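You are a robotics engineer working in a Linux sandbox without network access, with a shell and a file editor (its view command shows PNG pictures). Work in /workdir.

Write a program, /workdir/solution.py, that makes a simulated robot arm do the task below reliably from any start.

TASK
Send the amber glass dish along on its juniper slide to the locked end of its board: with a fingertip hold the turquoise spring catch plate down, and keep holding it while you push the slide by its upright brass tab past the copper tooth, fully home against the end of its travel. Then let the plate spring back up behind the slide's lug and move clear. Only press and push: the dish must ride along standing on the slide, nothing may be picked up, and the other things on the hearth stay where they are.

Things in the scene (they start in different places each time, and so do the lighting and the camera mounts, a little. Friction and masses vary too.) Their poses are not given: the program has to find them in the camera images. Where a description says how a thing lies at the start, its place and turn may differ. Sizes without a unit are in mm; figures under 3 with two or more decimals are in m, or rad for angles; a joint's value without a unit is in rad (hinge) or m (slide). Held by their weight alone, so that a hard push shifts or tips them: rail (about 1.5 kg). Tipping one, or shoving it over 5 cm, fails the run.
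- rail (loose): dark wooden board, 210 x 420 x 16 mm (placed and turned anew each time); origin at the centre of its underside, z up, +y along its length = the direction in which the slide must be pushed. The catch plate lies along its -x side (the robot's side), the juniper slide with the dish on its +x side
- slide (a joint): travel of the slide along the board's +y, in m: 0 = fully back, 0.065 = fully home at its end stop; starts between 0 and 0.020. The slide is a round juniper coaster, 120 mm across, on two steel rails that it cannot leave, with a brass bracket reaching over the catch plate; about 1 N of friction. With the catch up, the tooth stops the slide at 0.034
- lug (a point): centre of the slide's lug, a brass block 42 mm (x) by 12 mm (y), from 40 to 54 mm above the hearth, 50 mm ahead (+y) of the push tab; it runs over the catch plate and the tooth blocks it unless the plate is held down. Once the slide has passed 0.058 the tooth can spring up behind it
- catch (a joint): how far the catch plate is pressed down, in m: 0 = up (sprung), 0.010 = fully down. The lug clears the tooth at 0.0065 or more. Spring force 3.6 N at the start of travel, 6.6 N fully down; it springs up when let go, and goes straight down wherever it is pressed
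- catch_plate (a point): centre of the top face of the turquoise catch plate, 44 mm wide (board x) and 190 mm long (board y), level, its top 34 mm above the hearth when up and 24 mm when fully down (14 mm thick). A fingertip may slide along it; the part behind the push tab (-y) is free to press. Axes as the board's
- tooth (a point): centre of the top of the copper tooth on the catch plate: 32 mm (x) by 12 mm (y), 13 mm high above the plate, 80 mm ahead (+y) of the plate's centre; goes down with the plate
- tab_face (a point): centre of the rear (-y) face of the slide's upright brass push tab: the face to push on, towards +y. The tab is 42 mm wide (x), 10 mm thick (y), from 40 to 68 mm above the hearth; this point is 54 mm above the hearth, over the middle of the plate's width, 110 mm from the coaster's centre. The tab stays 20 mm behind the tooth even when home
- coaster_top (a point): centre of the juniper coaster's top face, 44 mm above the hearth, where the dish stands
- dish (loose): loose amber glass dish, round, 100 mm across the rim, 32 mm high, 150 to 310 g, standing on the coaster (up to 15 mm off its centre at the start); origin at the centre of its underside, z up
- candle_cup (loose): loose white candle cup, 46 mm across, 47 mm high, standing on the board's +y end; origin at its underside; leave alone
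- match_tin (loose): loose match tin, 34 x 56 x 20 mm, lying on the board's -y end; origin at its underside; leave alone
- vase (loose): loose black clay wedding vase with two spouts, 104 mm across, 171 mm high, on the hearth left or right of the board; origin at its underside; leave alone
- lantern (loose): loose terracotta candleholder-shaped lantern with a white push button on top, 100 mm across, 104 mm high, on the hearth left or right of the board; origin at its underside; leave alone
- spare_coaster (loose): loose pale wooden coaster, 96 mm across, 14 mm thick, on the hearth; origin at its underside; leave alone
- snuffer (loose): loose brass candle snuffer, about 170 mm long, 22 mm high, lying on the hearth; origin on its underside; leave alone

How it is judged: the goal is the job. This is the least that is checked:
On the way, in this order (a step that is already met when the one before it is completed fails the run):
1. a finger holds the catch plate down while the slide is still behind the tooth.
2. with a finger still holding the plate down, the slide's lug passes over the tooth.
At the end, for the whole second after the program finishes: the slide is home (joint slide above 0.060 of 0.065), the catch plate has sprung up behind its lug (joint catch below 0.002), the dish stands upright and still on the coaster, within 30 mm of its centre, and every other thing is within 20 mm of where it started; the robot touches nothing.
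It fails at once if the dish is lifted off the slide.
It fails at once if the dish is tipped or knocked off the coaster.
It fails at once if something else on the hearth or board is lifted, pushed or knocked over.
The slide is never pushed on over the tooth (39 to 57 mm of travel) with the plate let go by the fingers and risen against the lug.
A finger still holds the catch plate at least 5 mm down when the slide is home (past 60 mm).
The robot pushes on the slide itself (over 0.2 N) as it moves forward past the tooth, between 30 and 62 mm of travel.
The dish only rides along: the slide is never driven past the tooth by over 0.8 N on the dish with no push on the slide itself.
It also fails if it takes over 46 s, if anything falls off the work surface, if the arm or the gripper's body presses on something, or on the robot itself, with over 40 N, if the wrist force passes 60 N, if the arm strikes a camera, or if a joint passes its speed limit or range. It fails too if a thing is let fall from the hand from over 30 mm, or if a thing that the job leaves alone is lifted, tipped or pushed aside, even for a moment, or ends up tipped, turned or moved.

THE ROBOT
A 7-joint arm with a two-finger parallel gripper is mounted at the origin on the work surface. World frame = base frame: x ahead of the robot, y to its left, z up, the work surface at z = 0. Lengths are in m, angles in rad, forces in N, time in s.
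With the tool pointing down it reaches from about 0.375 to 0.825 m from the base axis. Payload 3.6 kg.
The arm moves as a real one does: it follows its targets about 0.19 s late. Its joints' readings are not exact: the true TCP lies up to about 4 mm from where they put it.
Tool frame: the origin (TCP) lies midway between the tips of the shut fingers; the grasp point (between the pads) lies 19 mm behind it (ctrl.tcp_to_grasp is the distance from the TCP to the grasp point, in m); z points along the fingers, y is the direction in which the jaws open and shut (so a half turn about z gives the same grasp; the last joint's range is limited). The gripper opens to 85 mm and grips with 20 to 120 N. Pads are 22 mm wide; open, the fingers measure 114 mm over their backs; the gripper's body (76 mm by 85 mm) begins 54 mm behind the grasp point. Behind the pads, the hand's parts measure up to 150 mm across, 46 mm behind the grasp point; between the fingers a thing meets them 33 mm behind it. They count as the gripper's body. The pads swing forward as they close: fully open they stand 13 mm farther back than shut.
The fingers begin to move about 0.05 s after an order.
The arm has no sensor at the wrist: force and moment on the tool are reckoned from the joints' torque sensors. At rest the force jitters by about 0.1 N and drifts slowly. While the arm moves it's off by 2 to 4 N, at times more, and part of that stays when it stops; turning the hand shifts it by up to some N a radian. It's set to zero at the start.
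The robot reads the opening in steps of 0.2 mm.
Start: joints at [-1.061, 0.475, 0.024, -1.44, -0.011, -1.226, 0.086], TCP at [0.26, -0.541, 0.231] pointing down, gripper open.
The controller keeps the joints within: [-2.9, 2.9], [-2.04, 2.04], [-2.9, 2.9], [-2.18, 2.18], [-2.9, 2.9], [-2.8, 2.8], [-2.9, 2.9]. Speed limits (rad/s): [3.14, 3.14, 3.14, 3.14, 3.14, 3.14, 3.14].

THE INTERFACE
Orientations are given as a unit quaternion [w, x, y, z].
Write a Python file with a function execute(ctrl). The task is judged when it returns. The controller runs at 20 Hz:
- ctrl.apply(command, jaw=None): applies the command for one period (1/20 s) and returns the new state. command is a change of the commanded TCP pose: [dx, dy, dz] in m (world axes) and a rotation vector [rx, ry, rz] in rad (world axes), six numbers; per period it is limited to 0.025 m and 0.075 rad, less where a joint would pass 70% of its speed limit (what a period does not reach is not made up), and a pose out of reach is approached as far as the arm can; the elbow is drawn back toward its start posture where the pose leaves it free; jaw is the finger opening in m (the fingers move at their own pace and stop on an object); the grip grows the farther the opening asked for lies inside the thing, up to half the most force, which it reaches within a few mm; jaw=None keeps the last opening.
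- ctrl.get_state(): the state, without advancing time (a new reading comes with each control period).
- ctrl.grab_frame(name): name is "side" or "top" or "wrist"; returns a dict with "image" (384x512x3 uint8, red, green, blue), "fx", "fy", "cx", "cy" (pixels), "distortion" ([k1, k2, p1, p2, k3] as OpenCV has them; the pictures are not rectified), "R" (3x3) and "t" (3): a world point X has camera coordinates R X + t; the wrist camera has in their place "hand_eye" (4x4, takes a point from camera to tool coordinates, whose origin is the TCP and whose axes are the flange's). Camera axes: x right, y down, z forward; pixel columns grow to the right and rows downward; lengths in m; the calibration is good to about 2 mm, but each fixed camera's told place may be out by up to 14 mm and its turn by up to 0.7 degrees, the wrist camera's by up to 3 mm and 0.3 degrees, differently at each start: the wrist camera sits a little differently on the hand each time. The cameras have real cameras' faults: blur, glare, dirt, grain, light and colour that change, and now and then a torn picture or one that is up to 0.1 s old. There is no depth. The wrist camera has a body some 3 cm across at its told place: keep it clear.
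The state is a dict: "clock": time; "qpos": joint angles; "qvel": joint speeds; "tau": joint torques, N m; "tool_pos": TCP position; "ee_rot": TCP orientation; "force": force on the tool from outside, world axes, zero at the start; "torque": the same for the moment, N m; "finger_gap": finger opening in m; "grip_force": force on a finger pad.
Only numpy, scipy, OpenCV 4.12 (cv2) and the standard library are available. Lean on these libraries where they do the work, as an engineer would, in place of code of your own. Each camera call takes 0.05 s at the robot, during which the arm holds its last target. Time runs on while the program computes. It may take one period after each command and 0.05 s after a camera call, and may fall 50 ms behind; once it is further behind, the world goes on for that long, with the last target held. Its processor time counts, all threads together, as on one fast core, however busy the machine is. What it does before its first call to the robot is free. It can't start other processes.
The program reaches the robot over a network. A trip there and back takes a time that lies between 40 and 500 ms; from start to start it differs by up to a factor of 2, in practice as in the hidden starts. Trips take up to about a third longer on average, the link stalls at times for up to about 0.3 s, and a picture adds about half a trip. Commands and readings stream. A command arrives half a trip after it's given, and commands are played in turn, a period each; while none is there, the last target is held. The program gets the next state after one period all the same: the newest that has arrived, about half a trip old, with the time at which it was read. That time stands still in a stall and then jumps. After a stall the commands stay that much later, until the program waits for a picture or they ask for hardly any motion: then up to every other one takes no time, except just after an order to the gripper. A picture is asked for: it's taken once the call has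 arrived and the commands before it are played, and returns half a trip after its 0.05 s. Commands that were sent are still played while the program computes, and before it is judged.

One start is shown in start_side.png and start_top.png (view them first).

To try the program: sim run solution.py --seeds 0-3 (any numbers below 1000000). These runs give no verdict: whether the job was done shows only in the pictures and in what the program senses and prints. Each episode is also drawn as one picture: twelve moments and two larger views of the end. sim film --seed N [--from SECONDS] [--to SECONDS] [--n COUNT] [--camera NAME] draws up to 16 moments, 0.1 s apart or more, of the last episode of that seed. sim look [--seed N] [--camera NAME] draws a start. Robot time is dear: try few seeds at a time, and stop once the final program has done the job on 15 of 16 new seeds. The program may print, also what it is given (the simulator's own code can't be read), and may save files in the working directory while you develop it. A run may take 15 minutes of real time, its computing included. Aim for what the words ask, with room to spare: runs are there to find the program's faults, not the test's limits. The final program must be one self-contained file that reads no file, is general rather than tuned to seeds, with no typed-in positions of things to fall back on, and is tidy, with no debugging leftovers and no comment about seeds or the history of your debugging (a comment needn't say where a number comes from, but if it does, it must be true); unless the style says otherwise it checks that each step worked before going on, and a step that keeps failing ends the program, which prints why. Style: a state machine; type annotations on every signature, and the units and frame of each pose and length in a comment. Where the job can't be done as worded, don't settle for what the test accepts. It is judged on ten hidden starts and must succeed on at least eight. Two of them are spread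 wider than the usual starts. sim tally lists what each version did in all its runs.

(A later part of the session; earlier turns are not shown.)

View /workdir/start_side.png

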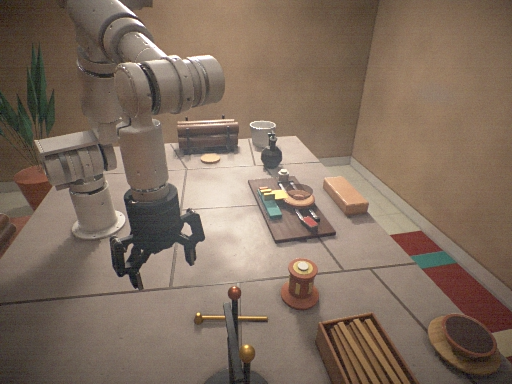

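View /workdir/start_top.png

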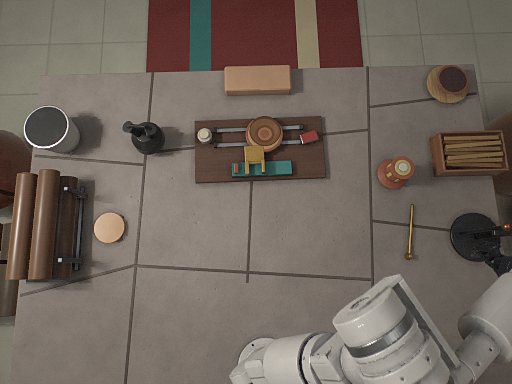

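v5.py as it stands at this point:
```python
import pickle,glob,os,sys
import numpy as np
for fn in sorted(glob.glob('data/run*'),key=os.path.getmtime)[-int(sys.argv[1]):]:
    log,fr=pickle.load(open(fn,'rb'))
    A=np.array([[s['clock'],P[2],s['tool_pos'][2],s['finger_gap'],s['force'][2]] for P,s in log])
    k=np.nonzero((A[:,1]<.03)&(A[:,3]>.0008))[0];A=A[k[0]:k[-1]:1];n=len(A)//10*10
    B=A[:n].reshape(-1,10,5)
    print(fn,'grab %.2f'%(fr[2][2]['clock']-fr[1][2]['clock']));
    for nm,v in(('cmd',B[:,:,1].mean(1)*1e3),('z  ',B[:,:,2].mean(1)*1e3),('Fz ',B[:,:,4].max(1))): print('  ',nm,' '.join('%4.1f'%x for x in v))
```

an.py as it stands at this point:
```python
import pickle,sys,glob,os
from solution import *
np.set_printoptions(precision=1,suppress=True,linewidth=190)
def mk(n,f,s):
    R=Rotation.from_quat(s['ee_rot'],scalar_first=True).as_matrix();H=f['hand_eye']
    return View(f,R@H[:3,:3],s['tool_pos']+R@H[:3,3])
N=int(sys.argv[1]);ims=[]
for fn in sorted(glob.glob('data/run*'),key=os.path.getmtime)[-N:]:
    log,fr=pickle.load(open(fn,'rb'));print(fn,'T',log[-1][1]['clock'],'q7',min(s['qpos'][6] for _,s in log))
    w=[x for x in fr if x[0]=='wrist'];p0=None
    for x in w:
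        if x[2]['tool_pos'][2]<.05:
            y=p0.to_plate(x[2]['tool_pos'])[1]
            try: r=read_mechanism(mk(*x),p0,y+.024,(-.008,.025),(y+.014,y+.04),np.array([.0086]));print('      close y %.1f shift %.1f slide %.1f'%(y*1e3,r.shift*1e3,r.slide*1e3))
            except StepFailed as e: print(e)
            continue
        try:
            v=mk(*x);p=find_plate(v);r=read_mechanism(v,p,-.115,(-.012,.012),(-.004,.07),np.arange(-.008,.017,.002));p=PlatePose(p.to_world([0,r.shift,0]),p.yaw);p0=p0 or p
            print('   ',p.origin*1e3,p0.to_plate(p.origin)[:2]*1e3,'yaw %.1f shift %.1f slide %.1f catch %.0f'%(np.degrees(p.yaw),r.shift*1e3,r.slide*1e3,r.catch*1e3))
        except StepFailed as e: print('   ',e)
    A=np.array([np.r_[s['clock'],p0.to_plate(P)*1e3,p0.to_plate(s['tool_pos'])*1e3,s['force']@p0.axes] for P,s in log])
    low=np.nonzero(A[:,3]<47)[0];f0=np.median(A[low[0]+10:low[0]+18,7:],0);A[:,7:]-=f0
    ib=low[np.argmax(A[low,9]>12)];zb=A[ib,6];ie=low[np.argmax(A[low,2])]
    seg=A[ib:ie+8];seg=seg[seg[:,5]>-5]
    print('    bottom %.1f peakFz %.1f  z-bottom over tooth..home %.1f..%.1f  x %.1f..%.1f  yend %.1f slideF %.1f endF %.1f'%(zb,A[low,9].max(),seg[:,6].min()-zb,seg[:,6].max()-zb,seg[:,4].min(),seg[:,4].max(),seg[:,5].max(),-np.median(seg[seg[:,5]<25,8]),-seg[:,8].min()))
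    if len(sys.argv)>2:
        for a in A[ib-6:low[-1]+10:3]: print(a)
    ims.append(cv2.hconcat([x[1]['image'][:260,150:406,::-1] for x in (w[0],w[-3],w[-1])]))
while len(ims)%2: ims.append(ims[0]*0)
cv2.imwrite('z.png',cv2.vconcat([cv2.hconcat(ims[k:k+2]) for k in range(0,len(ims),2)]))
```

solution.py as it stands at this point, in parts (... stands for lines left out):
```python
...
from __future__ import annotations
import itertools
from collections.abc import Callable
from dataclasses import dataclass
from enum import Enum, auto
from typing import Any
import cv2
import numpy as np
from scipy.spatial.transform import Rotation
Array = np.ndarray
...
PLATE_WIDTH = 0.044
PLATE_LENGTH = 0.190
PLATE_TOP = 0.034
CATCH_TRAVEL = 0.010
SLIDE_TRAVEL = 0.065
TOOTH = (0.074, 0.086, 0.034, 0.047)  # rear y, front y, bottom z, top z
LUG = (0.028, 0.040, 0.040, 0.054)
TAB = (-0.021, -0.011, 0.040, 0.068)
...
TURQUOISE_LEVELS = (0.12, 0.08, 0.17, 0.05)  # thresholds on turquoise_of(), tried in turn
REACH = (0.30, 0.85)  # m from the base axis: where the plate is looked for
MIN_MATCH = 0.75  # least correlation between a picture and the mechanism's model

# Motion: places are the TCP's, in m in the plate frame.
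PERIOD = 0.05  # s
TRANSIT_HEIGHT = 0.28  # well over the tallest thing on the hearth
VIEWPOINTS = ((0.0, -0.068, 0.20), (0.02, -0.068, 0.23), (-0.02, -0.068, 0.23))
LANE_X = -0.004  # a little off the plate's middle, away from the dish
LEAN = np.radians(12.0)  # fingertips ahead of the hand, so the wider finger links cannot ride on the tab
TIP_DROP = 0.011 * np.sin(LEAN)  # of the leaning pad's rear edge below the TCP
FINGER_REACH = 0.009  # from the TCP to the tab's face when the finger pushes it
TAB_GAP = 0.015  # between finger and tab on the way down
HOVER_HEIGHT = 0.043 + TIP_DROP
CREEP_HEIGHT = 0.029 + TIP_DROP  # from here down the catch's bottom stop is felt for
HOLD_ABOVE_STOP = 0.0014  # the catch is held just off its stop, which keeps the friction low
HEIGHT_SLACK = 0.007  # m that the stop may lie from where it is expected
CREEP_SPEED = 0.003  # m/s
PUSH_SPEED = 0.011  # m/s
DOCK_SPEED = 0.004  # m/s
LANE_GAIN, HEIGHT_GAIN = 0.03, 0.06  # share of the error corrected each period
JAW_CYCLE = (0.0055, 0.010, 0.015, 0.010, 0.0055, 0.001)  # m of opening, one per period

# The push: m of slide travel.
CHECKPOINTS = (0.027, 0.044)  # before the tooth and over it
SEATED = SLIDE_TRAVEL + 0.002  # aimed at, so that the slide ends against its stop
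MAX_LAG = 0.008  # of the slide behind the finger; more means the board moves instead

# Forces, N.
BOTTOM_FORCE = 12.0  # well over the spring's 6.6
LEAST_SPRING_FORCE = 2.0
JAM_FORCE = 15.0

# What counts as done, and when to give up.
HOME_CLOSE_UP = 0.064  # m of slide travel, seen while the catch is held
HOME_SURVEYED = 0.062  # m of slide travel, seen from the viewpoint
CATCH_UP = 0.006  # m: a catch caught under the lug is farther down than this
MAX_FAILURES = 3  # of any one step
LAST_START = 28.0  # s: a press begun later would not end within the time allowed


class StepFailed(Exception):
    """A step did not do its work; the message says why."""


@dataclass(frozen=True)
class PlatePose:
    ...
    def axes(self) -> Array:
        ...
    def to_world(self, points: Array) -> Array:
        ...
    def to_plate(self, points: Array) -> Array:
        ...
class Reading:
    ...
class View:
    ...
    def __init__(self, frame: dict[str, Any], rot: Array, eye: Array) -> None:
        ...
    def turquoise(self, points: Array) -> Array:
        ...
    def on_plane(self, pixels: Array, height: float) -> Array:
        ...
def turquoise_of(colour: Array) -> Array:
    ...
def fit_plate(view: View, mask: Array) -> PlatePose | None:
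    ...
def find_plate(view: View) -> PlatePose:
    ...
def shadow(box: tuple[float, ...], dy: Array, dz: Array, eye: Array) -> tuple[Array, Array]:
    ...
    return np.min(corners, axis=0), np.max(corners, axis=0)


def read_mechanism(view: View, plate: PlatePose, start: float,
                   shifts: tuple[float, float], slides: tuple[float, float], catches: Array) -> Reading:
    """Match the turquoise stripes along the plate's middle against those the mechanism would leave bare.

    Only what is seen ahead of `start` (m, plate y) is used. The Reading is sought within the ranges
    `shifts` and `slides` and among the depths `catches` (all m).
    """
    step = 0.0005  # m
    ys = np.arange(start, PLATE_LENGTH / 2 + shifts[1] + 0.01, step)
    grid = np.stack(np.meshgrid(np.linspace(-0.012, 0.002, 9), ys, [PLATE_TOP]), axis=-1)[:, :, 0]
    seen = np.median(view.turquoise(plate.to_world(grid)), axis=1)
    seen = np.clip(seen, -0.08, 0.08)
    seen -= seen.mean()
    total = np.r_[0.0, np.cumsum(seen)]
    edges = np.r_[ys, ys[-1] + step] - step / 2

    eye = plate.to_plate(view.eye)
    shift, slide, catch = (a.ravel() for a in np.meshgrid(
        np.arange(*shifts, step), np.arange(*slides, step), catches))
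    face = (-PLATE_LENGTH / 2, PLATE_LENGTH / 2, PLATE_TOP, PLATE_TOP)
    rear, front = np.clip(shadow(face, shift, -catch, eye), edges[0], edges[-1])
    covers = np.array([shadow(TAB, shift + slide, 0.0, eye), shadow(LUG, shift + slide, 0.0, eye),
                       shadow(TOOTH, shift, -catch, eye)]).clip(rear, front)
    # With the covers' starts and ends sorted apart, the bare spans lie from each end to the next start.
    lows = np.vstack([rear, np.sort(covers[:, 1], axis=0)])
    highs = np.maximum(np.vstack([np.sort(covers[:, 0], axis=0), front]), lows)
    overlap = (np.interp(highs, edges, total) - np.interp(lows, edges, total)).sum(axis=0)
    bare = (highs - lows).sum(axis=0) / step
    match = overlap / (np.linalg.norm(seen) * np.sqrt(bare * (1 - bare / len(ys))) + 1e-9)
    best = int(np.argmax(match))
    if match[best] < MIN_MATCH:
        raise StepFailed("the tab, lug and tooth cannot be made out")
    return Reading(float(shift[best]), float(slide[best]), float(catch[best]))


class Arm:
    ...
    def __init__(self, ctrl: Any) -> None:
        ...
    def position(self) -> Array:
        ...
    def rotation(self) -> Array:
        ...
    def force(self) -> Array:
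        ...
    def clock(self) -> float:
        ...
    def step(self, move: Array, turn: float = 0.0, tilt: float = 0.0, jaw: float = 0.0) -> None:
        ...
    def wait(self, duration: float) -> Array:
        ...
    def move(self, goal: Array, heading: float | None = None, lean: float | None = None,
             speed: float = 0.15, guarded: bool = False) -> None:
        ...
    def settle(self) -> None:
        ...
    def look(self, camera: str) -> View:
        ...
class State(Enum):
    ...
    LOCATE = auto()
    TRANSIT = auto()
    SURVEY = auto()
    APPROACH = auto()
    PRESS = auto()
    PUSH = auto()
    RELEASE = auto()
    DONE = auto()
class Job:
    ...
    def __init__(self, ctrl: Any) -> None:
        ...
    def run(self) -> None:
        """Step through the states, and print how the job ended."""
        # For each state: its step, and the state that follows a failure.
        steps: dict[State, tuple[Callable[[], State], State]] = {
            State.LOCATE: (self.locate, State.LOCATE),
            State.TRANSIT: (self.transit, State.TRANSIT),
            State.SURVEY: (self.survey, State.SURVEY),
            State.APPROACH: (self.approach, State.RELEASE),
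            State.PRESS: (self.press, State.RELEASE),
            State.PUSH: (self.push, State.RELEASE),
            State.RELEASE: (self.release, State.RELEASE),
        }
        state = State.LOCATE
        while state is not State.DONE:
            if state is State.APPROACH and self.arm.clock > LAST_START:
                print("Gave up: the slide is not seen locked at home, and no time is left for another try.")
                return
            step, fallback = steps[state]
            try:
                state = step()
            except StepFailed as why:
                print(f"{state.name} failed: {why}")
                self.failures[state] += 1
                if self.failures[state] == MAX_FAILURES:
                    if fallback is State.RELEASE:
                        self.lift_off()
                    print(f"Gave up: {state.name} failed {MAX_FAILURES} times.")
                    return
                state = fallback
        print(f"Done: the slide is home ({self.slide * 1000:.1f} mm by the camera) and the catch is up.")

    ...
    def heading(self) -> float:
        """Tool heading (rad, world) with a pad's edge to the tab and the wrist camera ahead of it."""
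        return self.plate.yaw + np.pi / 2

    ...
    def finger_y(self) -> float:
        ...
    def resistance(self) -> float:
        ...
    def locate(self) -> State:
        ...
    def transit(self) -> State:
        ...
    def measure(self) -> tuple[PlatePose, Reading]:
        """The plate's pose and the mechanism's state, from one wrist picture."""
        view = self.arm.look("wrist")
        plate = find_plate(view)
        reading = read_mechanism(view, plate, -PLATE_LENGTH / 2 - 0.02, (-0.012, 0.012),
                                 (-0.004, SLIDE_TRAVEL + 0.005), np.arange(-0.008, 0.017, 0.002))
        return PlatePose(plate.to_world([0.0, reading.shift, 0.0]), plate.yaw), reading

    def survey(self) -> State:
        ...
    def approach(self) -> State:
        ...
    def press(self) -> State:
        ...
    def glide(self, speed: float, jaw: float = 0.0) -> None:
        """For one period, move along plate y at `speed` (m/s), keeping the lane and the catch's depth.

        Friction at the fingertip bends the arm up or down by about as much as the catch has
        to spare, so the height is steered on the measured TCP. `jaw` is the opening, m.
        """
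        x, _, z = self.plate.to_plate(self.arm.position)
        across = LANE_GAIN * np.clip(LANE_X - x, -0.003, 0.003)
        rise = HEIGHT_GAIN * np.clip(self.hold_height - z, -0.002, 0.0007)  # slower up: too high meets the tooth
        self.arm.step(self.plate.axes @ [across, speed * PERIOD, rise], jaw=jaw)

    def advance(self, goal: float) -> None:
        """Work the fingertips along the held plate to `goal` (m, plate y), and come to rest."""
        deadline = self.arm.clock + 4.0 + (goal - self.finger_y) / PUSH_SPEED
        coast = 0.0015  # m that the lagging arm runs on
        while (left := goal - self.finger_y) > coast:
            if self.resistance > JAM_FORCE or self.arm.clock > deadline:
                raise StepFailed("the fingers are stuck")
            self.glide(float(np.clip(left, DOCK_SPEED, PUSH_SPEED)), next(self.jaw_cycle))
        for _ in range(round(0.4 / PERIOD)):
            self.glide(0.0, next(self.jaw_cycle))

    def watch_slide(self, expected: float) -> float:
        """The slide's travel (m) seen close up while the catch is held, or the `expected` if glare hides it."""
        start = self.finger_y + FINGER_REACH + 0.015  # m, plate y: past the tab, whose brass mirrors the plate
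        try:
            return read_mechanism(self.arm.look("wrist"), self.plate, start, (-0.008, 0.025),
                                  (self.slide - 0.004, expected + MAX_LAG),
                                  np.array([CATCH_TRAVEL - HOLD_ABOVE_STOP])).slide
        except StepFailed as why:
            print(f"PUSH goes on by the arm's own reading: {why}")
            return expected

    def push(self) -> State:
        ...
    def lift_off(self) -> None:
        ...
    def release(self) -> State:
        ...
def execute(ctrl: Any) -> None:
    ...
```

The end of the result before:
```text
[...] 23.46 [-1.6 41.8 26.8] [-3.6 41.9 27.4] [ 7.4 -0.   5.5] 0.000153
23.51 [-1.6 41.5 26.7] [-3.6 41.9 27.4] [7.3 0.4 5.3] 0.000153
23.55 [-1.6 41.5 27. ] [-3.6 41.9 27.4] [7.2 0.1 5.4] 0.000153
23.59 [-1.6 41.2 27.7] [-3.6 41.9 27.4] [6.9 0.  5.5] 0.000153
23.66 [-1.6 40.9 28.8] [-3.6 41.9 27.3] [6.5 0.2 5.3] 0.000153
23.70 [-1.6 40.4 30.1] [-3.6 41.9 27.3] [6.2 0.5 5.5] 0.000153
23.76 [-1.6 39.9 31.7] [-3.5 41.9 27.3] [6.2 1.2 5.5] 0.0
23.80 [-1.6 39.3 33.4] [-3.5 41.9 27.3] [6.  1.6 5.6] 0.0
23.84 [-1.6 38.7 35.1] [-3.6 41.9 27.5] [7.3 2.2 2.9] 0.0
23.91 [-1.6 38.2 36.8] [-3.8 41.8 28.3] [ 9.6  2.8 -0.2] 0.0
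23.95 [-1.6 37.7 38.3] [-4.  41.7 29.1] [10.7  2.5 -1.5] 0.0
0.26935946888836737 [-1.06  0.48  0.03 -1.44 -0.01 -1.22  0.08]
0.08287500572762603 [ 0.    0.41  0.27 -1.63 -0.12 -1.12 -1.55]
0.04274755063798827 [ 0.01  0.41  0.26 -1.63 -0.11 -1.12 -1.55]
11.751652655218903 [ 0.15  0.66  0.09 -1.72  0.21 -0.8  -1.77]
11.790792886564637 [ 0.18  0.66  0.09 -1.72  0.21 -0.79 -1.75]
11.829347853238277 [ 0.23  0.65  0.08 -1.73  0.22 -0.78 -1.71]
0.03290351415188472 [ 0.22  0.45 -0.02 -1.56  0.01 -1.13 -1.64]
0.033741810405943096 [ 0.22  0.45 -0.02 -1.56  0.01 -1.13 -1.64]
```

```bash
cd /workdir; python3 - <<'E'
s=open('solution.py').read()
def rep(a,b):
    global s
    assert s.count(a)==1,(a,s.count(a)); s=s.replace(a,b)
def between(a,b,new):
    global s
    i=s.index(a);j=s.index(b,i);s=s[:i]+new+s[j:]
rep("TIP_DROP = 0.011 * np.sin(LEAN)  #","TIP_DROP = 0.001  #")
rep("slides: tuple[float, float], catches","places: tuple[float, float], catches")
rep('''The Reading is sought within the ranges
    `shifts` and `slides` and among the depths `catches` (all m).''','''The search covers the range `shifts`,
    the range `places` for shift plus slide travel, and the catch depths `catches` (all m).''')
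between("    shift, slide, catch = (a.ravel()","    face =",'''    shift, place, catch = np.meshgrid(np.arange(*shifts, step), np.arange(*places, step), catches)
    possible = np.abs(place - shift - SLIDE_TRAVEL / 2) < SLIDE_TRAVEL / 2 + 0.005
    if not possible.any():
        raise StepFailed("the slide cannot be where it is sought")
    shift, place, catch = shift[possible], place[possible], catch[possible]
''')
rep("shadow(TAB, shift + slide, 0.0, eye), shadow(LUG, shift + slide, 0.0, eye),\n                       shadow(TOOTH","shadow(TAB, place, 0.0, eye), shadow(LUG, place, 0.0, eye),\n                       shadow(TOOTH")
rep("float(slide[best])","float(place[best] - shift[best])")
rep("(-0.004, SLIDE_TRAVEL + 0.005), np.arange","(-0.015, SLIDE_TRAVEL + 0.015), np.arange")
between("        start = self.finger_y + FINGER_REACH","        except StepFailed as why:\n            print(f\"PUSH goes",'''        view = self.arm.look("wrist")
        start = self.finger_y + FINGER_REACH + 0.015  # m, plate y: past the tab, whose brass mirrors the plate
        place = self.finger_y + FINGER_REACH - TAB[0]  # m: the tab lies against the finger
        try:
            return read_mechanism(view, self.plate, start, (-0.008, 0.025), (place - 0.008, place + 0.008),
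                                  np.array([CATCH_TRAVEL - HOLD_ABOVE_STOP])).slide
''')
rep("coast = 0.0015  #","coast = 0.001  #")
rep('''            self.glide(float(np.clip(left, DOCK_SPEED, PUSH_SPEED)), next(self.jaw_cycle))
        for _ in range(round(0.4 / PERIOD)):''','''            self.glide(float(np.clip(left / DOCK_TIME, DOCK_SPEED, PUSH_SPEED)), next(self.jaw_cycle))
        self.glide(-BRAKE / PERIOD, next(self.jaw_cycle))
        for _ in range(round(0.3 / PERIOD)):''')
rep("DOCK_SPEED = 0.004  # m/s\n","DOCK_SPEED = 0.004  # m/s\nDOCK_TIME = 1.3  # s: near a goal the speed is the way left over this\nBRAKE = 0.0025  # m that the target is drawn back by to stop the lagging arm\n")
rep("-0.002, 0.0007)","-0.002, 0.001)")
rep("LAST_START = 28.0  # s: a press begun later would not end within the time allowed\n","TIME_ALLOWED = 46.0  # s\n")
rep("self.arm.clock > LAST_START:","self.arm.clock + self.try_time > TIME_ALLOWED:")
rep('''        return self.plate.yaw + np.pi / 2
''','''        bearing = np.arctan2(self.plate.origin[1], self.plate.origin[0])
        return float(min(self.plate.yaw + np.pi / 2, bearing + MAX_WRIST_TURN))

    @property
    def try_time(self) -> float:
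        """About how long a try takes from APPROACH to the end, s."""
        return 15.0 + 1.3 * (SLIDE_TRAVEL - self.slide) / PUSH_SPEED
''')
rep("LEAN = np","MAX_WRIST_TURN = 2.42  # rad from the arm's own bearing, which keeps the last joint off its limit\nLEAN = np")
open('solution.py','w').write(s)
a=open('an.py').read()
a=a.replace("(y+.014,y+.04)","(y+.022,y+.038)").replace("(-.004,.07)","(-.015,.08)")
open('an.py','w').write(a)
E
python3 an.py 3 | grep close; cat solution.py logger.py > dev.py; sim run dev.py --seeds 8,11,12,13; python3 an.py 4; python3 v5.py 4
```

View /workdir/z.png

```text
      close y -1.3 shift -0.5 slide 29.2
      close y 15.4 shift -0.5 slide 44.9
      close y 41.5 shift 5.0 slide 66.0
      close y -1.3 shift -1.0 slide 32.7
      close y 10.2 shift -1.0 slide 43.2
      close y 34.7 shift 1.5 slide 65.7
      close y -1.2 shift -0.5 slide 27.8
      close y 16.4 shift -0.5 slide 44.9
      close y 39.2 shift 2.0 slide 65.2
seed 8: ran (29.18 s)
  peaks (forces smoothed over 0.04 s; joint_speed as a share of its limit): {'wrist_N': 17.16, 'joint_speed': 0.21}
  printed:
    Done: the slide is home (65.0 mm by the camera) and the catch is up.
    data/run_027134.pkl
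seed 11: ran (30.36 s, 0.1 s of it while the program computed)
  peaks (forces smoothed over 0.04 s; joint_speed as a share of its limit): {'wrist_N': 17.05, 'joint_speed': 0.23}
  printed:
    Done: the slide is home (64.8 mm by the camera) and the catch is up.
    data/run_487304.pkl
seed 12: ran (29.37 s, 0.05 s of it while the program computed)
  peaks (forces smoothed over 0.04 s; joint_speed as a share of its limit): {'wrist_N': 14.7, 'joint_speed': 0.19}
  printed:
    Done: the slide is home (67.0 mm by the camera) and the catch is up.
    data/run_785275.pkl
seed 13: ran (30.07 s, 0.05 s of it while the program computed)
  peaks (forces smoothed over 0.04 s; joint_speed as a share of its limit): {'wrist_N': 17.94, 'joint_speed': 0.24}
  printed:
    Done: the slide is home (63.5 mm by the camera) and the catch is up.
    data/run_286796.pkl
seed 8 drawn, picture: /workdir/pics/film_19_8.png
seed 11 drawn, picture: /workdir/pics/film_19_11.png
seed 12 drawn, picture: /workdir/pics/film_19_12.png
seed 13 drawn, picture: /workdir/pics/film_19_13.png
4 run
data/run_027134.pkl T 27.5583 q7 -1.8125880680821025
    [550.9 139.3   0. ] [0. 0.] yaw 16.0 shift 0.0 slide 17.5 catch -2
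    [550.9 139.3   0. ] [-0. -0.] yaw 15.8 shift 0.0 slide 17.5 catch -2
      close y -0.9 shift -0.5 slide 30.1
      close y 15.9 shift 0.5 slide 44.9
      close y 38.3 shift 2.0 slide 65.3
    [548.  143.3   0. ] [-1.7  4.6] yaw 15.3 shift 1.0 slide 65.0 catch -4
    [547.9 143.9   0. ] [-1.6  5.3] yaw 15.3 shift 1.0 slide 65.0 catch -4
    bottom 24.4 peakFz 16.3  z-bottom over tooth..home 0.4..4.7  x -5.0..-1.4  yend 38.3 slideF 2.4 endF 7.2
data/run_286796.pkl T 28.2167 q7 -1.7351921590903756
    [506.6 -35.2   0. ] [0. 0.] yaw -14.2 shift -0.5 slide 1.5 catch -2
    [507.7 -34.2   0. ] [0.9 1.3] yaw -14.2 shift 0.5 slide 0.5 catch -2
      close y 1.5 shift -1.0 slide 33.0
      close y 12.7 shift -1.5 slide 43.7
      close y 37.6 shift 1.5 slide 66.1
    [508.5 -29.9   0. ] [0.6 5.6] yaw -14.8 shift 10.0 slide 63.0 catch -8
    [508.2 -31.    0. ] [0.6 4.5] yaw -14.8 shift 8.5 slide 64.0 catch -4
    bottom 24.5 peakFz 18.7  z-bottom over tooth..home 0.6..1.6  x -4.9..-1.4  yend 37.6 slideF 2.0 endF 7.1
data/run_785275.pkl T 27.6583 q7 -1.489397509254412
    [595.3  -0.4   0. ] [0. 0.] yaw -18.8 shift 0.0 slide 7.0 catch -2
    [594.7  -0.5   0. ] [-0.6 -0.2] yaw -18.8 shift 0.0 slide 7.0 catch -4
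      close y -1.6 shift -0.5 slide 30.9
      close y 12.7 shift 0.0 slide 43.7
      close y 36.2 shift 1.0 slide 65.7
    [595.7   2.1   0. ] [-0.4  2.5] yaw -19.2 shift -1.0 slide 67.0 catch -6
    [595.9   2.2   0. ] [-0.3  2.7] yaw -19.3 shift 1.0 slide 67.0 catch -6
    bottom 24.4 peakFz 14.2  z-bottom over tooth..home 1.0..1.5  x -5.3..-3.7  yend 36.2 slideF 2.9 endF 7.4
data/run_487304.pkl T 28.5167 q7 -1.2423217175694523
    [472.6 119.4   0. ] [0. 0.] yaw -27.5 shift -0.5 slide 3.0 catch 0
    [472.5 118.9   0. ] [ 0.1 -0.5] yaw -27.3 shift 0.0 slide 3.0 catch 0
      close y -2.6 shift -1.0 slide 26.4
      close y 15.7 shift -1.0 slide 44.2
      close y 40.7 shift 2.5 slide 66.2
    [474.7 122.5   0. ] [0.4 3.8] yaw -28.3 shift 0.5 slide 65.0 catch -2
    [474.8 122.6   0. ] [0.4 3.9] yaw -28.4 shift 0.5 slide 64.5 catch -2
    bottom 24.5 peakFz 18.0  z-bottom over tooth..home 1.1..1.9  x -5.6..-2.3  yend 40.0 slideF 2.2 endF 6.5
data/run_027134.pkl grab 0.13
   cmd 26.5 27.1 27.7 28.2 28.8 29.2 29.4 29.4 29.3 28.9 27.9 26.7 25.6 24.9 24.7 24.8 25.2 25.7 26.3 26.9 27.5
   z   24.8 24.8 24.9 24.9 25.0 25.3 25.7 26.0 26.1 27.1 28.9 28.4 27.6 26.4 25.8 25.4 25.0 24.9 24.9 24.9 24.8
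   Fz  12.4 11.5 10.2  8.0  6.8  5.6  5.2  5.1  5.2  4.7  3.9  4.5  5.5  5.2  5.4  5.9  5.8  9.4  8.3  9.6  9.1
data/run_286796.pkl grab 0.23
   cmd 26.6 27.2 27.4 27.3 26.7 25.9 25.4 25.2 25.0 24.9 24.8 24.7 24.6 24.5 24.4 24.4 24.5 24.8 25.2 25.5 25.6 25.7 25.7 25.6
   z   24.9 25.2 25.9 26.5 27.2 27.2 26.5 26.1 26.1 26.1 26.1 26.1 26.1 26.1 26.0 25.9 25.6 25.3 25.3 25.6 25.8 25.9 26.0 25.9
   Fz  11.8  8.0  6.9  6.9  6.7  6.0  5.0  5.3  5.1  5.5  6.1  6.2  6.3  6.0  5.6  5.7  5.7  5.8  6.2  6.6  7.0  5.9  5.5  5.5
data/run_785275.pkl grab 0.21
   cmd 26.3 26.4 26.0 25.6 25.5 25.5 25.5 25.5 25.5 25.5 25.5 25.5 25.5 25.5 25.5 25.5 25.5 25.5 25.5 25.5 25.5 25.5 25.5
   z   25.1 26.3 26.6 26.1 25.9 25.8 25.8 25.8 25.8 25.8 25.8 25.8 25.8 25.8 25.8 25.8 25.8 25.8 25.8 25.8 25.8 25.8 25.6
   Fz   9.5  5.6  5.5  6.6  6.5  6.4  5.9  5.7  5.8  6.1  5.6  5.5  5.5  6.1  6.1  6.2  5.8  5.2  5.6  5.5  5.0  5.3  4.6
data/run_487304.pkl grab 0.22
   cmd 26.4 26.7 26.6 26.6 26.6 26.7 26.7 26.7 26.7 26.7 26.7 26.7 26.7 26.7 26.7 26.7 26.7 26.7 26.7 26.8 26.8 26.8 26.8 26.6
   z   25.0 26.0 26.0 25.9 25.9 25.8 25.9 25.9 25.9 26.0 25.9 25.9 25.9 25.9 25.9 26.0 25.9 25.9 25.8 25.9 25.9 26.0 26.1 26.3
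   Fz  14.0  6.0  6.3  6.3  7.2  7.9  8.1  7.3  6.6  6.7  5.8  5.1  5.6  5.6  6.0  5.8  6.5  6.5  6.3  6.5  6.3  6.0  5.7  5.5
```

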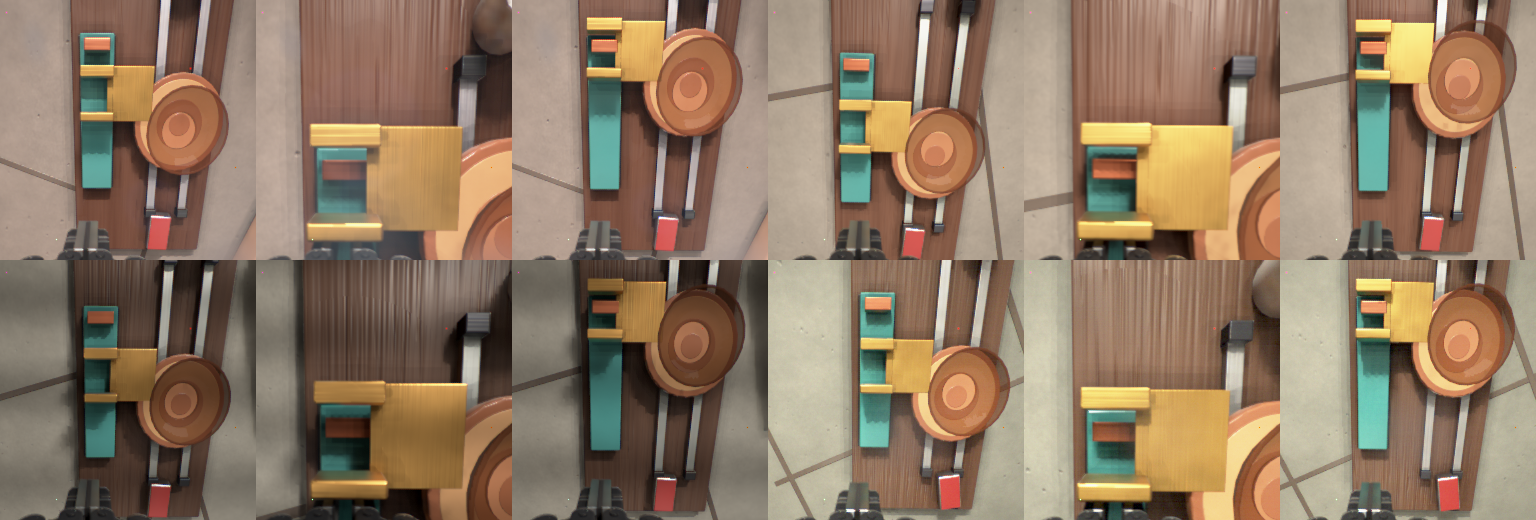

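```bash
cd /workdir; cat > v6.py <<'E'
import pickle,sys
from solution import *
np.set_printoptions(precision=1,suppress=True,linewidth=190)
log,fr=pickle.load(open(sys.argv[1],'rb'))
def mk(n,f,s):
    R=Rotation.from_quat(s['ee_rot'],scalar_first=True).as_matrix();H=f['hand_eye']
    return View(f,R@H[:3,:3],s['tool_pos']+R@H[:3,3])
p=find_plate(mk(*fr[1]));q0=None
for P,s in log[::3]:
    if P[2]<.0325:
        if q0 is None:q0=s['qpos']
        print('%.2f'%s['clock'],p.to_plate(P)*1e3,p.to_plate(s['tool_pos'])*1e3,s['force']@p.axes,(s['qpos']-q0)*1e3)
E
python3 v6.py data/run_027134.pkl
```

```text
8.93 [ -4.1 -27.5  30.9] [ -5.6 -27.3  36.1] [7.6 5.8 1.7] [0. 0. 0. 0. 0. 0. 0.]
9.09 [ -4.1 -27.5  30. ] [ -5.5 -27.4  33.5] [8.1 5.  5. ] [ 2.9  4.6 -4.3  0.1  3.4  4.5 -3.9]
9.24 [ -4.1 -27.5  29.5] [ -5.5 -27.4  31.6] [8.  4.8 5.2] [ 5.6  7.9 -8.1  0.1  6.4  7.7 -7.2]
9.38 [ -4.1 -27.5  29.1] [ -5.5 -27.4  30.7] [8.1 5.2 5.6] [  8.    9.6 -11.6   0.1   9.1   9.6  -9.8]
9.54 [ -4.1 -27.5  28.6] [ -5.6 -27.4  29.9] [8.2 5.6 5.4] [ 10.5  11.  -15.2   0.2  11.9  11.3 -12.5]
9.68 [ -4.1 -27.5  28.2] [ -5.6 -27.4  29.4] [9.  5.7 5.6] [ 12.6  12.1 -18.2   0.6  14.3  11.9 -14.8]
9.84 [ -4.1 -27.5  27.7] [ -5.6 -27.4  29. ] [9.4 5.5 5.9] [ 14.6  13.2 -21.2   1.4  16.7  11.9 -17. ]
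9.99 [ -4.1 -27.5  27.3] [ -5.7 -27.4  28.6] [9.6 5.4 5.8] [ 16.6  14.3 -24.    2.1  19.   11.9 -19.1]
10.13 [ -4.1 -27.5  26.8] [ -5.7 -27.4  28.2] [9.4 5.5 5.9] [ 18.3  15.3 -26.6   2.6  21.1  12.2 -21. ]
10.29 [ -4.1 -27.5  26.4] [ -5.7 -27.4  27.7] [9.6 5.4 6.5] [ 20.2  16.4 -29.3   3.1  23.3  12.6 -23.1]
10.43 [ -4.1 -27.5  25.9] [ -5.7 -27.4  27.2] [9.7 5.2 6.5] [ 21.7  17.4 -31.6   3.5  25.2  13.1 -24.8]
10.58 [ -4.1 -27.5  25.5] [ -5.7 -27.4  26.8] [9.7 5.2 6.5] [ 23.3  18.3 -33.9   3.9  27.1  13.6 -26.6]
10.73 [ -4.1 -27.5  25. ] [ -5.7 -27.4  26.4] [9.7 5.1 6.8] [ 24.8  19.3 -36.1   4.3  28.9  14.1 -28.3]
10.89 [ -4.1 -27.5  24.6] [ -5.7 -27.4  25.9] [9.8 4.8 6.7] [ 26.3  20.3 -38.3   4.7  30.7  14.6 -30. ]
11.02 [ -4.1 -27.5  24.1] [ -5.7 -27.4  25.6] [10.   5.2  7.2] [ 27.4  21.1 -39.9   4.9  32.1  15.  -31.3]
11.02 [ -4.1 -27.5  23.7] [ -5.7 -27.4  25.6] [10.   5.2  7.2] [ 27.4  21.1 -39.9   4.9  32.1  15.  -31.3]
11.34 [ -4.1 -27.5  23.2] [ -5.7 -27.4  24.8] [9.9 5.2 7. ] [ 29.6  22.8 -43.2   5.4  34.8  16.  -33.9]
11.48 [ -4.1 -27.5  22.8] [ -5.6 -27.4  24.7] [9.4 5.3 8.4] [ 30.2  23.1 -44.1   5.7  35.6  16.1 -34.7]
11.63 [ -4.1 -27.5  22.3] [ -5.6 -27.4  24.6] [ 8.7  5.3 11.2] [ 31.2  23.5 -45.6   6.1  36.8  16.  -35.8]
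11.79 [ -4.1 -27.5  21.9] [ -5.6 -27.4  24.4] [ 7.7  5.2 14.6] [ 32.3  23.9 -47.2   6.5  38.2  16.  -37.1]
11.94 [ -4.1 -27.5  25.8] [ -5.6 -27.4  24.4] [ 7.8  5.2 16.6] [ 33.2  24.4 -48.7   7.2  39.5  15.5 -38.3]
12.08 [ -4.1 -27.5  25.8] [ -5.6 -27.4  24.3] [ 7.8  5.2 18.4] [ 34.   24.8 -50.    7.8  40.6  14.9 -39.4]
12.24 [ -4.1 -27.5  25.8] [ -5.6 -27.4  24.5] [ 7.8  5.3 13.9] [ 35.2  24.9 -51.5   8.5  41.6  13.9 -39.5]
12.39 [ -4.1 -27.5  25.8] [ -5.6 -27.4  24.5] [ 8.5  5.2 11.7] [ 36.1  25.  -52.8   8.9  42.5  13.5 -39.9]
12.53 [ -4.1 -27.   25.9] [ -5.6 -27.4  24.6] [ 8.8  5.  10. ] [ 36.9  25.1 -54.    9.2  43.4  13.2 -40.6]
12.69 [ -3.9 -25.3  26.1] [ -5.6 -27.4  24.7] [9.1 5.1 9. ] [ 37.8  25.1 -55.2   9.4  44.3  13.  -41.4]
12.83 [ -3.8 -23.7  26.3] [ -6.  -27.4  24.8] [ 7.9  5.1 11.3] [ 38.5  25.  -56.3   9.5  45.2  11.9 -41.8]
12.99 [ -3.6 -22.   26.4] [ -6.3 -27.2  24.8] [ 7.9  4.7 12.3] [ 39.7  25.  -57.6   9.5  46.   10.9 -41.8]
13.13 [ -3.4 -20.4  26.6] [ -6.7 -27.1  24.8] [ 7.7  4.3 10.1] [ 40.2  25.  -58.5   9.5  47.   10.  -40.2]
13.29 [ -3.1 -18.7  26.8] [ -6.2 -26.5  24.8] [ 8.3  3.6 11.5] [ 43.6  25.  -60.    9.5  45.8  11.6 -34.5]
13.44 [ -2.9 -17.1  27. ] [ -6.3 -25.6  24.8] [ 8.2  3.1 10.2] [ 47.   25.  -60.9   9.5  43.5  11.5 -32.6]
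13.58 [ -2.7 -15.4  27.2] [ -6.5 -25.   24.8] [ 7.8  3.4 10.9] [ 50.1  25.  -64.5   9.6  47.2  11.3 -30.4]
13.73 [ -2.5 -13.8  27.3] [ -6.8 -23.9  24.8] [7.8 3.6 9. ] [ 53.6  25.1 -65.2   9.5  45.   10.2 -27.9]
13.88 [ -2.2 -12.1  27.5] [ -6.6 -23.3  24.8] [ 7.9  3.  10.2] [ 56.8  25.  -67.6   9.5  45.7  11.4 -25.7]
14.04 [ -2.  -10.5  27.7] [ -6.8 -21.6  24.8] [8.6 3.8 8.3] [ 60.3  25.1 -68.3   9.6  46.3  10.6 -23.2]
14.19 [-1.7 -8.8 27.9] [ -6.2 -20.4  24.9] [9.  3.  8.7] [ 63.4  25.1 -69.3   9.7  46.8  12.1 -21.2]
14.33 [-1.5 -7.2 28. ] [ -6.3 -18.4  24.9] [7.9 3.3 7.2] [ 66.7  25.1 -69.6   9.7  47.7  11.3 -18.6]
14.49 [-1.3 -5.5 28.2] [ -5.8 -17.1  24.9] [9.8 3.1 7.7] [ 70.   25.1 -70.4   9.9  48.1  12.5 -16.4]
14.64 [-1.1 -4.  28.4] [ -6.2 -15.   24.9] [8.9 3.1 6.3] [ 73.5  25.1 -70.7   9.8  49.   11.1 -13.6]
14.75 [-0.9 -2.7 28.5] [ -6.7 -13.8  25. ] [7.4 1.9 6.8] [ 75.8  25.1 -71.4   9.9  49.3   9.3 -11.9]
14.93 [-0.7 -1.5 28.7] [ -5.4 -11.9  24.9] [8.1 2.  4.8] [ 79.7  25.2 -71.7  10.   50.   13.   -9.1]
15.08 [-0.6 -0.5 28.8] [ -5.1 -10.7  25.1] [8.4 1.4 4.6] [ 82.6  25.  -72.4  10.2  50.3  13.4 -10.7]
15.23 [-0.5  0.3 29. ] [-5.1 -9.2 25.1] [7.9 2.3 5.4] [ 85.3  25.  -72.7  10.2  50.9  13.3  -4.8]
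15.39 [-0.4  0.9 29.1] [-4.8 -8.  25.2] [8.2 2.9 4.7] [ 87.8  24.9 -73.1  10.4  51.4  13.5  -7. ]
15.54 [-0.3  1.5 29.2] [-4.7 -6.9 25.4] [8.1 3.  4.7] [ 89.8  24.6 -73.4  10.4  52.   13.5  -1.8]
15.68 [-0.2  2.1 29.3] [-4.5 -6.1 25.6] [8.1 3.1 4.4] [ 91.4  24.4 -73.7  10.7  52.4  13.7  -4.7]
15.83 [-0.2  2.7 29.3] [-4.5 -5.3 25.6] [7.9 3.2 4.9] [ 92.9  24.3 -73.9  10.6  52.8  13.6   0.1]
15.99 [-0.2  3.3 29.4] [-4.2 -4.5 25.7] [9.1 3.3 4.6] [ 94.3  24.3 -74.   10.9  53.1  13.8  -2.9]
16.13 [-0.1  1.2 29.4] [-4.3 -3.7 25.7] [8.  2.8 4.4] [ 95.5  24.3 -74.1  10.8  53.5  13.7   1.7]
16.28 [-0.1  1.2 29.4] [-4.1 -3.  25.8] [8.2 2.4 5. ] [ 96.8  24.2 -74.1  11.   53.8  13.8  -1.4]
16.43 [-0.1  1.2 29.4] [-4.  -2.2 25.9] [7.6 3.  4.7] [ 97.6  24.  -73.7  11.   54.1  13.8   2.9]
16.91 [-0.2  2.8 29.4] [-3.5 -0.9 26. ] [7.7 3.5 4.9] [ 97.7  24.  -71.7  11.6  54.6  13.7  -2.9]
17.06 [-0.2  4.4 29.4] [-3.3 -0.7 26.1] [8.  3.7 5.1] [ 97.7  24.  -71.8  11.8  55.8  13.8  -3.3]
17.21 [-0.3  6.  29.3] [-3.4 -0.4 26.1] [7.8 3.2 4.8] [ 99.1  24.  -72.3  11.7  55.1  13.8   0.2]
17.37 [-0.3  7.5 29.3] [-3.3  0.7 26.1] [8.5 2.5 4.7] [101.7  24.  -73.1  11.8  55.4  14.    0.9]
17.51 [-0.4  8.9 29.2] [-3.2  1.6 26.3] [7.8 2.6 4.7] [104.3  23.7 -74.2  11.7  55.8  14.5   6.7]
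17.60 [-0.5 10.1 29.1] [-3.   2.3 26.4] [7.1 2.1 4.7] [105.9  23.5 -74.5  11.7  55.9  15.1   7.9]
17.82 [-0.6 11.3 29. ] [-2.6  3.3 26.6] [7.3 2.7 3.7] [109.3  23.2 -76.2  11.7  56.8  16.5   6.9]
17.97 [-0.7 12.4 28.8] [-1.9  4.6 27.9] [8.8 2.  3.7] [112.2  20.5 -77.6  11.2  59.5  18.1   8.5]
18.12 [-0.9 13.3 28.5] [-2.6  8.  28.6] [7.5 1.5 3.4] [115.7  18.  -76.    8.7  61.1  18.4  10.2]
18.27 [-1.  13.9 28.1] [-2.  11.2 29.1] [9.7 2.1 2.8] [119.1  16.7 -74.2   7.8  62.8  20.3  11.7]
18.41 [-1.1 11.8 27.7] [-2.9 13.1 28.8] [8.7 2.8 3.1] [121.4  16.5 -73.6   6.2  63.7  20.2  12.7]
18.56 [-1.3 11.8 27.4] [-2.2 14.2 28.8] [10.1  2.8  3.9] [122.9  16.4 -73.1   5.9  64.3  22.9  13.4]
18.72 [-1.4 11.8 27. ] [-3.2 15.  28.5] [8.3 2.9 3.7] [123.   16.5 -72.2   4.9  64.5  21.4  12.3]
19.10 [-1.4 13.4 26.7] [-3.5 15.8 28.4] [7.  5.1 4.1] [121.3  16.4 -71.3   4.4  69.8  21.    8.9]
19.26 [-1.5 15.1 26.3] [-1.4 15.5 28.3] [8.  5.7 4.4] [123.3  16.5 -72.6   4.3  68.4  28.3   9.8]
19.39 [-1.7 16.7 25.9] [-3.2 15.7 28.1] [7.3 4.9 4.8] [124.9  16.5 -73.6   3.3  66.9  24.9  14.3]
19.55 [-1.8 18.4 25.6] [-2.1 15.5 27.7] [7.7 5.3 4.7] [125.4  16.4 -73.9   2.2  67.   30.6  16. ]
19.70 [-1.9 20.  25.3] [-3.6 15.9 27.2] [6.4 5.9 5. ] [126.2  17.  -74.3   1.3  66.9  28.   15.3]
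19.85 [-2.  21.7 25.1] [-2.3 15.9 26.7] [11.   4.3  3.4] [127.1  17.2 -74.5   0.3  66.7  34.3  16.7]
20.01 [-2.1 23.3 24.9] [-3.8 16.5 26.4] [5.9 3.8 4.1] [130.1  17.3 -74.9  -0.9  61.9  31.8  19.3]
20.15 [-2.1 25.  24.8] [-2.5 17.2 26.2] [7.6 3.9 4.5] [132.7  17.2 -75.7  -1.3  61.9  37.1  21.5]
20.29 [-2.3 26.6 24.7] [-3.7 17.9 26.1] [6.9 3.9 5.2] [135.4  17.3 -77.4  -2.1  62.1  35.   23.9]
20.46 [-2.3 28.3 24.7] [-2.9 18.8 25.9] [7.7 3.  4.8] [138.6  17.2 -78.6  -2.8  61.9  39.4  26.4]
20.52 [-2.4 29.9 24.7] [-2.4 19.4 25.9] [8.6 2.1 5. ] [139.9  17.2 -78.6  -2.7  61.9  40.8  27.4]
20.75 [-2.5 31.6 24.7] [-4.6 20.1 25.6] [6.  0.7 5.2] [143.1  17.2 -80.9  -4.1  61.7  37.   30.7]
20.90 [-2.4 33.2 24.7] [-4.5 20.7 25.5] [6.2 3.6 5.4] [144.2  17.2 -80.9  -4.3  62.   37.8  31.5]
21.06 [-2.5 34.9 24.8] [-3.6 21.9 25.5] [5.4 1.  5.9] [146.7  17.2 -81.1  -4.5  61.9  40.8  33.2]
21.20 [-2.4 36.5 24.9] [-4.5 23.5 25.2] [5.6 2.3 5.8] [149.2  17.2 -81.   -5.4  62.3  39.9  35.7]
21.36 [-2.5 38.1 25. ] [-3.8 25.1 25.2] [6.3 0.2 5.4] [152.4  17.2 -81.1  -5.5  62.5  42.3  38.2]
21.49 [-2.4 39.5 25.1] [-4.8 26.8 25.1] [6.6 1.8 5.4] [155.   17.2 -81.2  -6.   62.8  40.3  40.7]
21.66 [-2.4 40.8 25.3] [-3.9 28.5 25. ] [6.1 1.  4.8] [158.4  17.2 -81.2  -6.1  63.1  43.5  43.5]
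21.80 [-2.4 41.8 25.4] [-4.6 30.1 24.9] [6.3 2.2 5.7] [161.1  17.2 -81.3  -6.6  63.4  42.5  46. ]
21.96 [-2.4 42.7 25.6] [-3.9 31.5 24.9] [5.9 0.6 8.4] [163.8  17.1 -81.5  -6.6  63.6  44.5  48.3]
22.09 [-2.3 43.4 25.8] [-4.7 32.8 24.9] [6.  1.6 6. ] [165.9  17.2 -81.7  -6.7  63.9  42.4  50.3]
22.25 [-2.3 44.  25.9] [-3.5 33.8 24.9] [6.  0.7 9.4] [168.1  17.1 -81.7  -6.6  64.   46.1  51.9]
22.41 [-2.3 44.6 26.1] [-4.2 34.9 24.9] [5.9 3.  6.8] [169.8  17.2 -81.8  -6.7  64.5  44.4  53.6]
22.56 [-2.3 45.2 26.3] [-4.  35.6 24.9] [6.3 1.5 8.2] [171.1  17.1 -81.9  -6.7  64.4  45.   54.6]
22.69 [-2.3 45.8 26.4] [-4.6 35.6 24.8] [6.  0.9 6.2] [171.7  17.3 -82.4  -6.8  64.4  43.5  55.7]
22.86 [-2.3 46.4 26.6] [-4.1 35.7 24.9] [ 5.8 -1.1  8.8] [172.5  17.1 -82.9  -6.7  64.2  45.1  56.6]
23.00 [-2.2 47.  26.8] [-4.3 35.8 24.8] [ 5.2 -0.3  7.5] [173.1  17.2 -83.4  -6.9  64.3  45.   57.8]
23.16 [-2.3 47.6 27. ] [-4.1 36.4 24.9] [ 5.9 -0.8  9.6] [174.4  17.1 -83.5  -6.8  64.2  45.4  58.6]
23.30 [-2.2 48.2 27.1] [-3.7 36.8 24.8] [6.8 0.1 7.1] [175.4  17.2 -83.6  -6.9  64.3  47.1  59.8]
23.46 [-2.2 45.9 27.3] [-3.9 37.5 24.9] [ 6.2 -1.2  9.1] [176.6  17.1 -83.7  -6.8  64.2  46.1  60.9]
23.59 [-2.2 45.9 27.5] [-3.7 37.8 24.8] [ 5.8 -0.8  6.1] [177.4  17.2 -83.9  -6.9  64.3  47.1  61.9]
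24.10 [-2.3 45.2 27.7] [-3.9 38.3 24.9] [ 7.2 -0.8  6.5] [178.2  17.2 -83.9  -6.8  64.2  46.2  61.4]
24.24 [-2.3 43.3 27.8] [-4.2 38.2 25. ] [6.5 0.  5.1] [178.1  17.  -84.   -6.8  64.3  45.2  62.6]
24.39 [-2.2 41.5 28. ] [-4.4 38.2 25.1] [8.6 1.8 1.5] [177.   16.8 -83.9  -6.8  66.3  44.3  60.3]
24.56 [-2.2 39.6 28.1] [-5.1 39.5 26.1] [ 8.8  1.8 -1.1] [175.   15.  -81.2  -6.9  69.4  40.5  56.6]
24.71 [-2.1 38.2 28.3] [-5.4 39.8 26.9] [ 9.6  2.4 -2.6] [172.8  13.6 -79.2  -6.9  70.9  38.4  53.3]
24.86 [-2.1 37.2 31.4] [-5.4 39.7 27.4] [ 8.7  2.6 -3.1] [170.3  13.  -77.3  -6.3  71.4  36.2  50. ]
```

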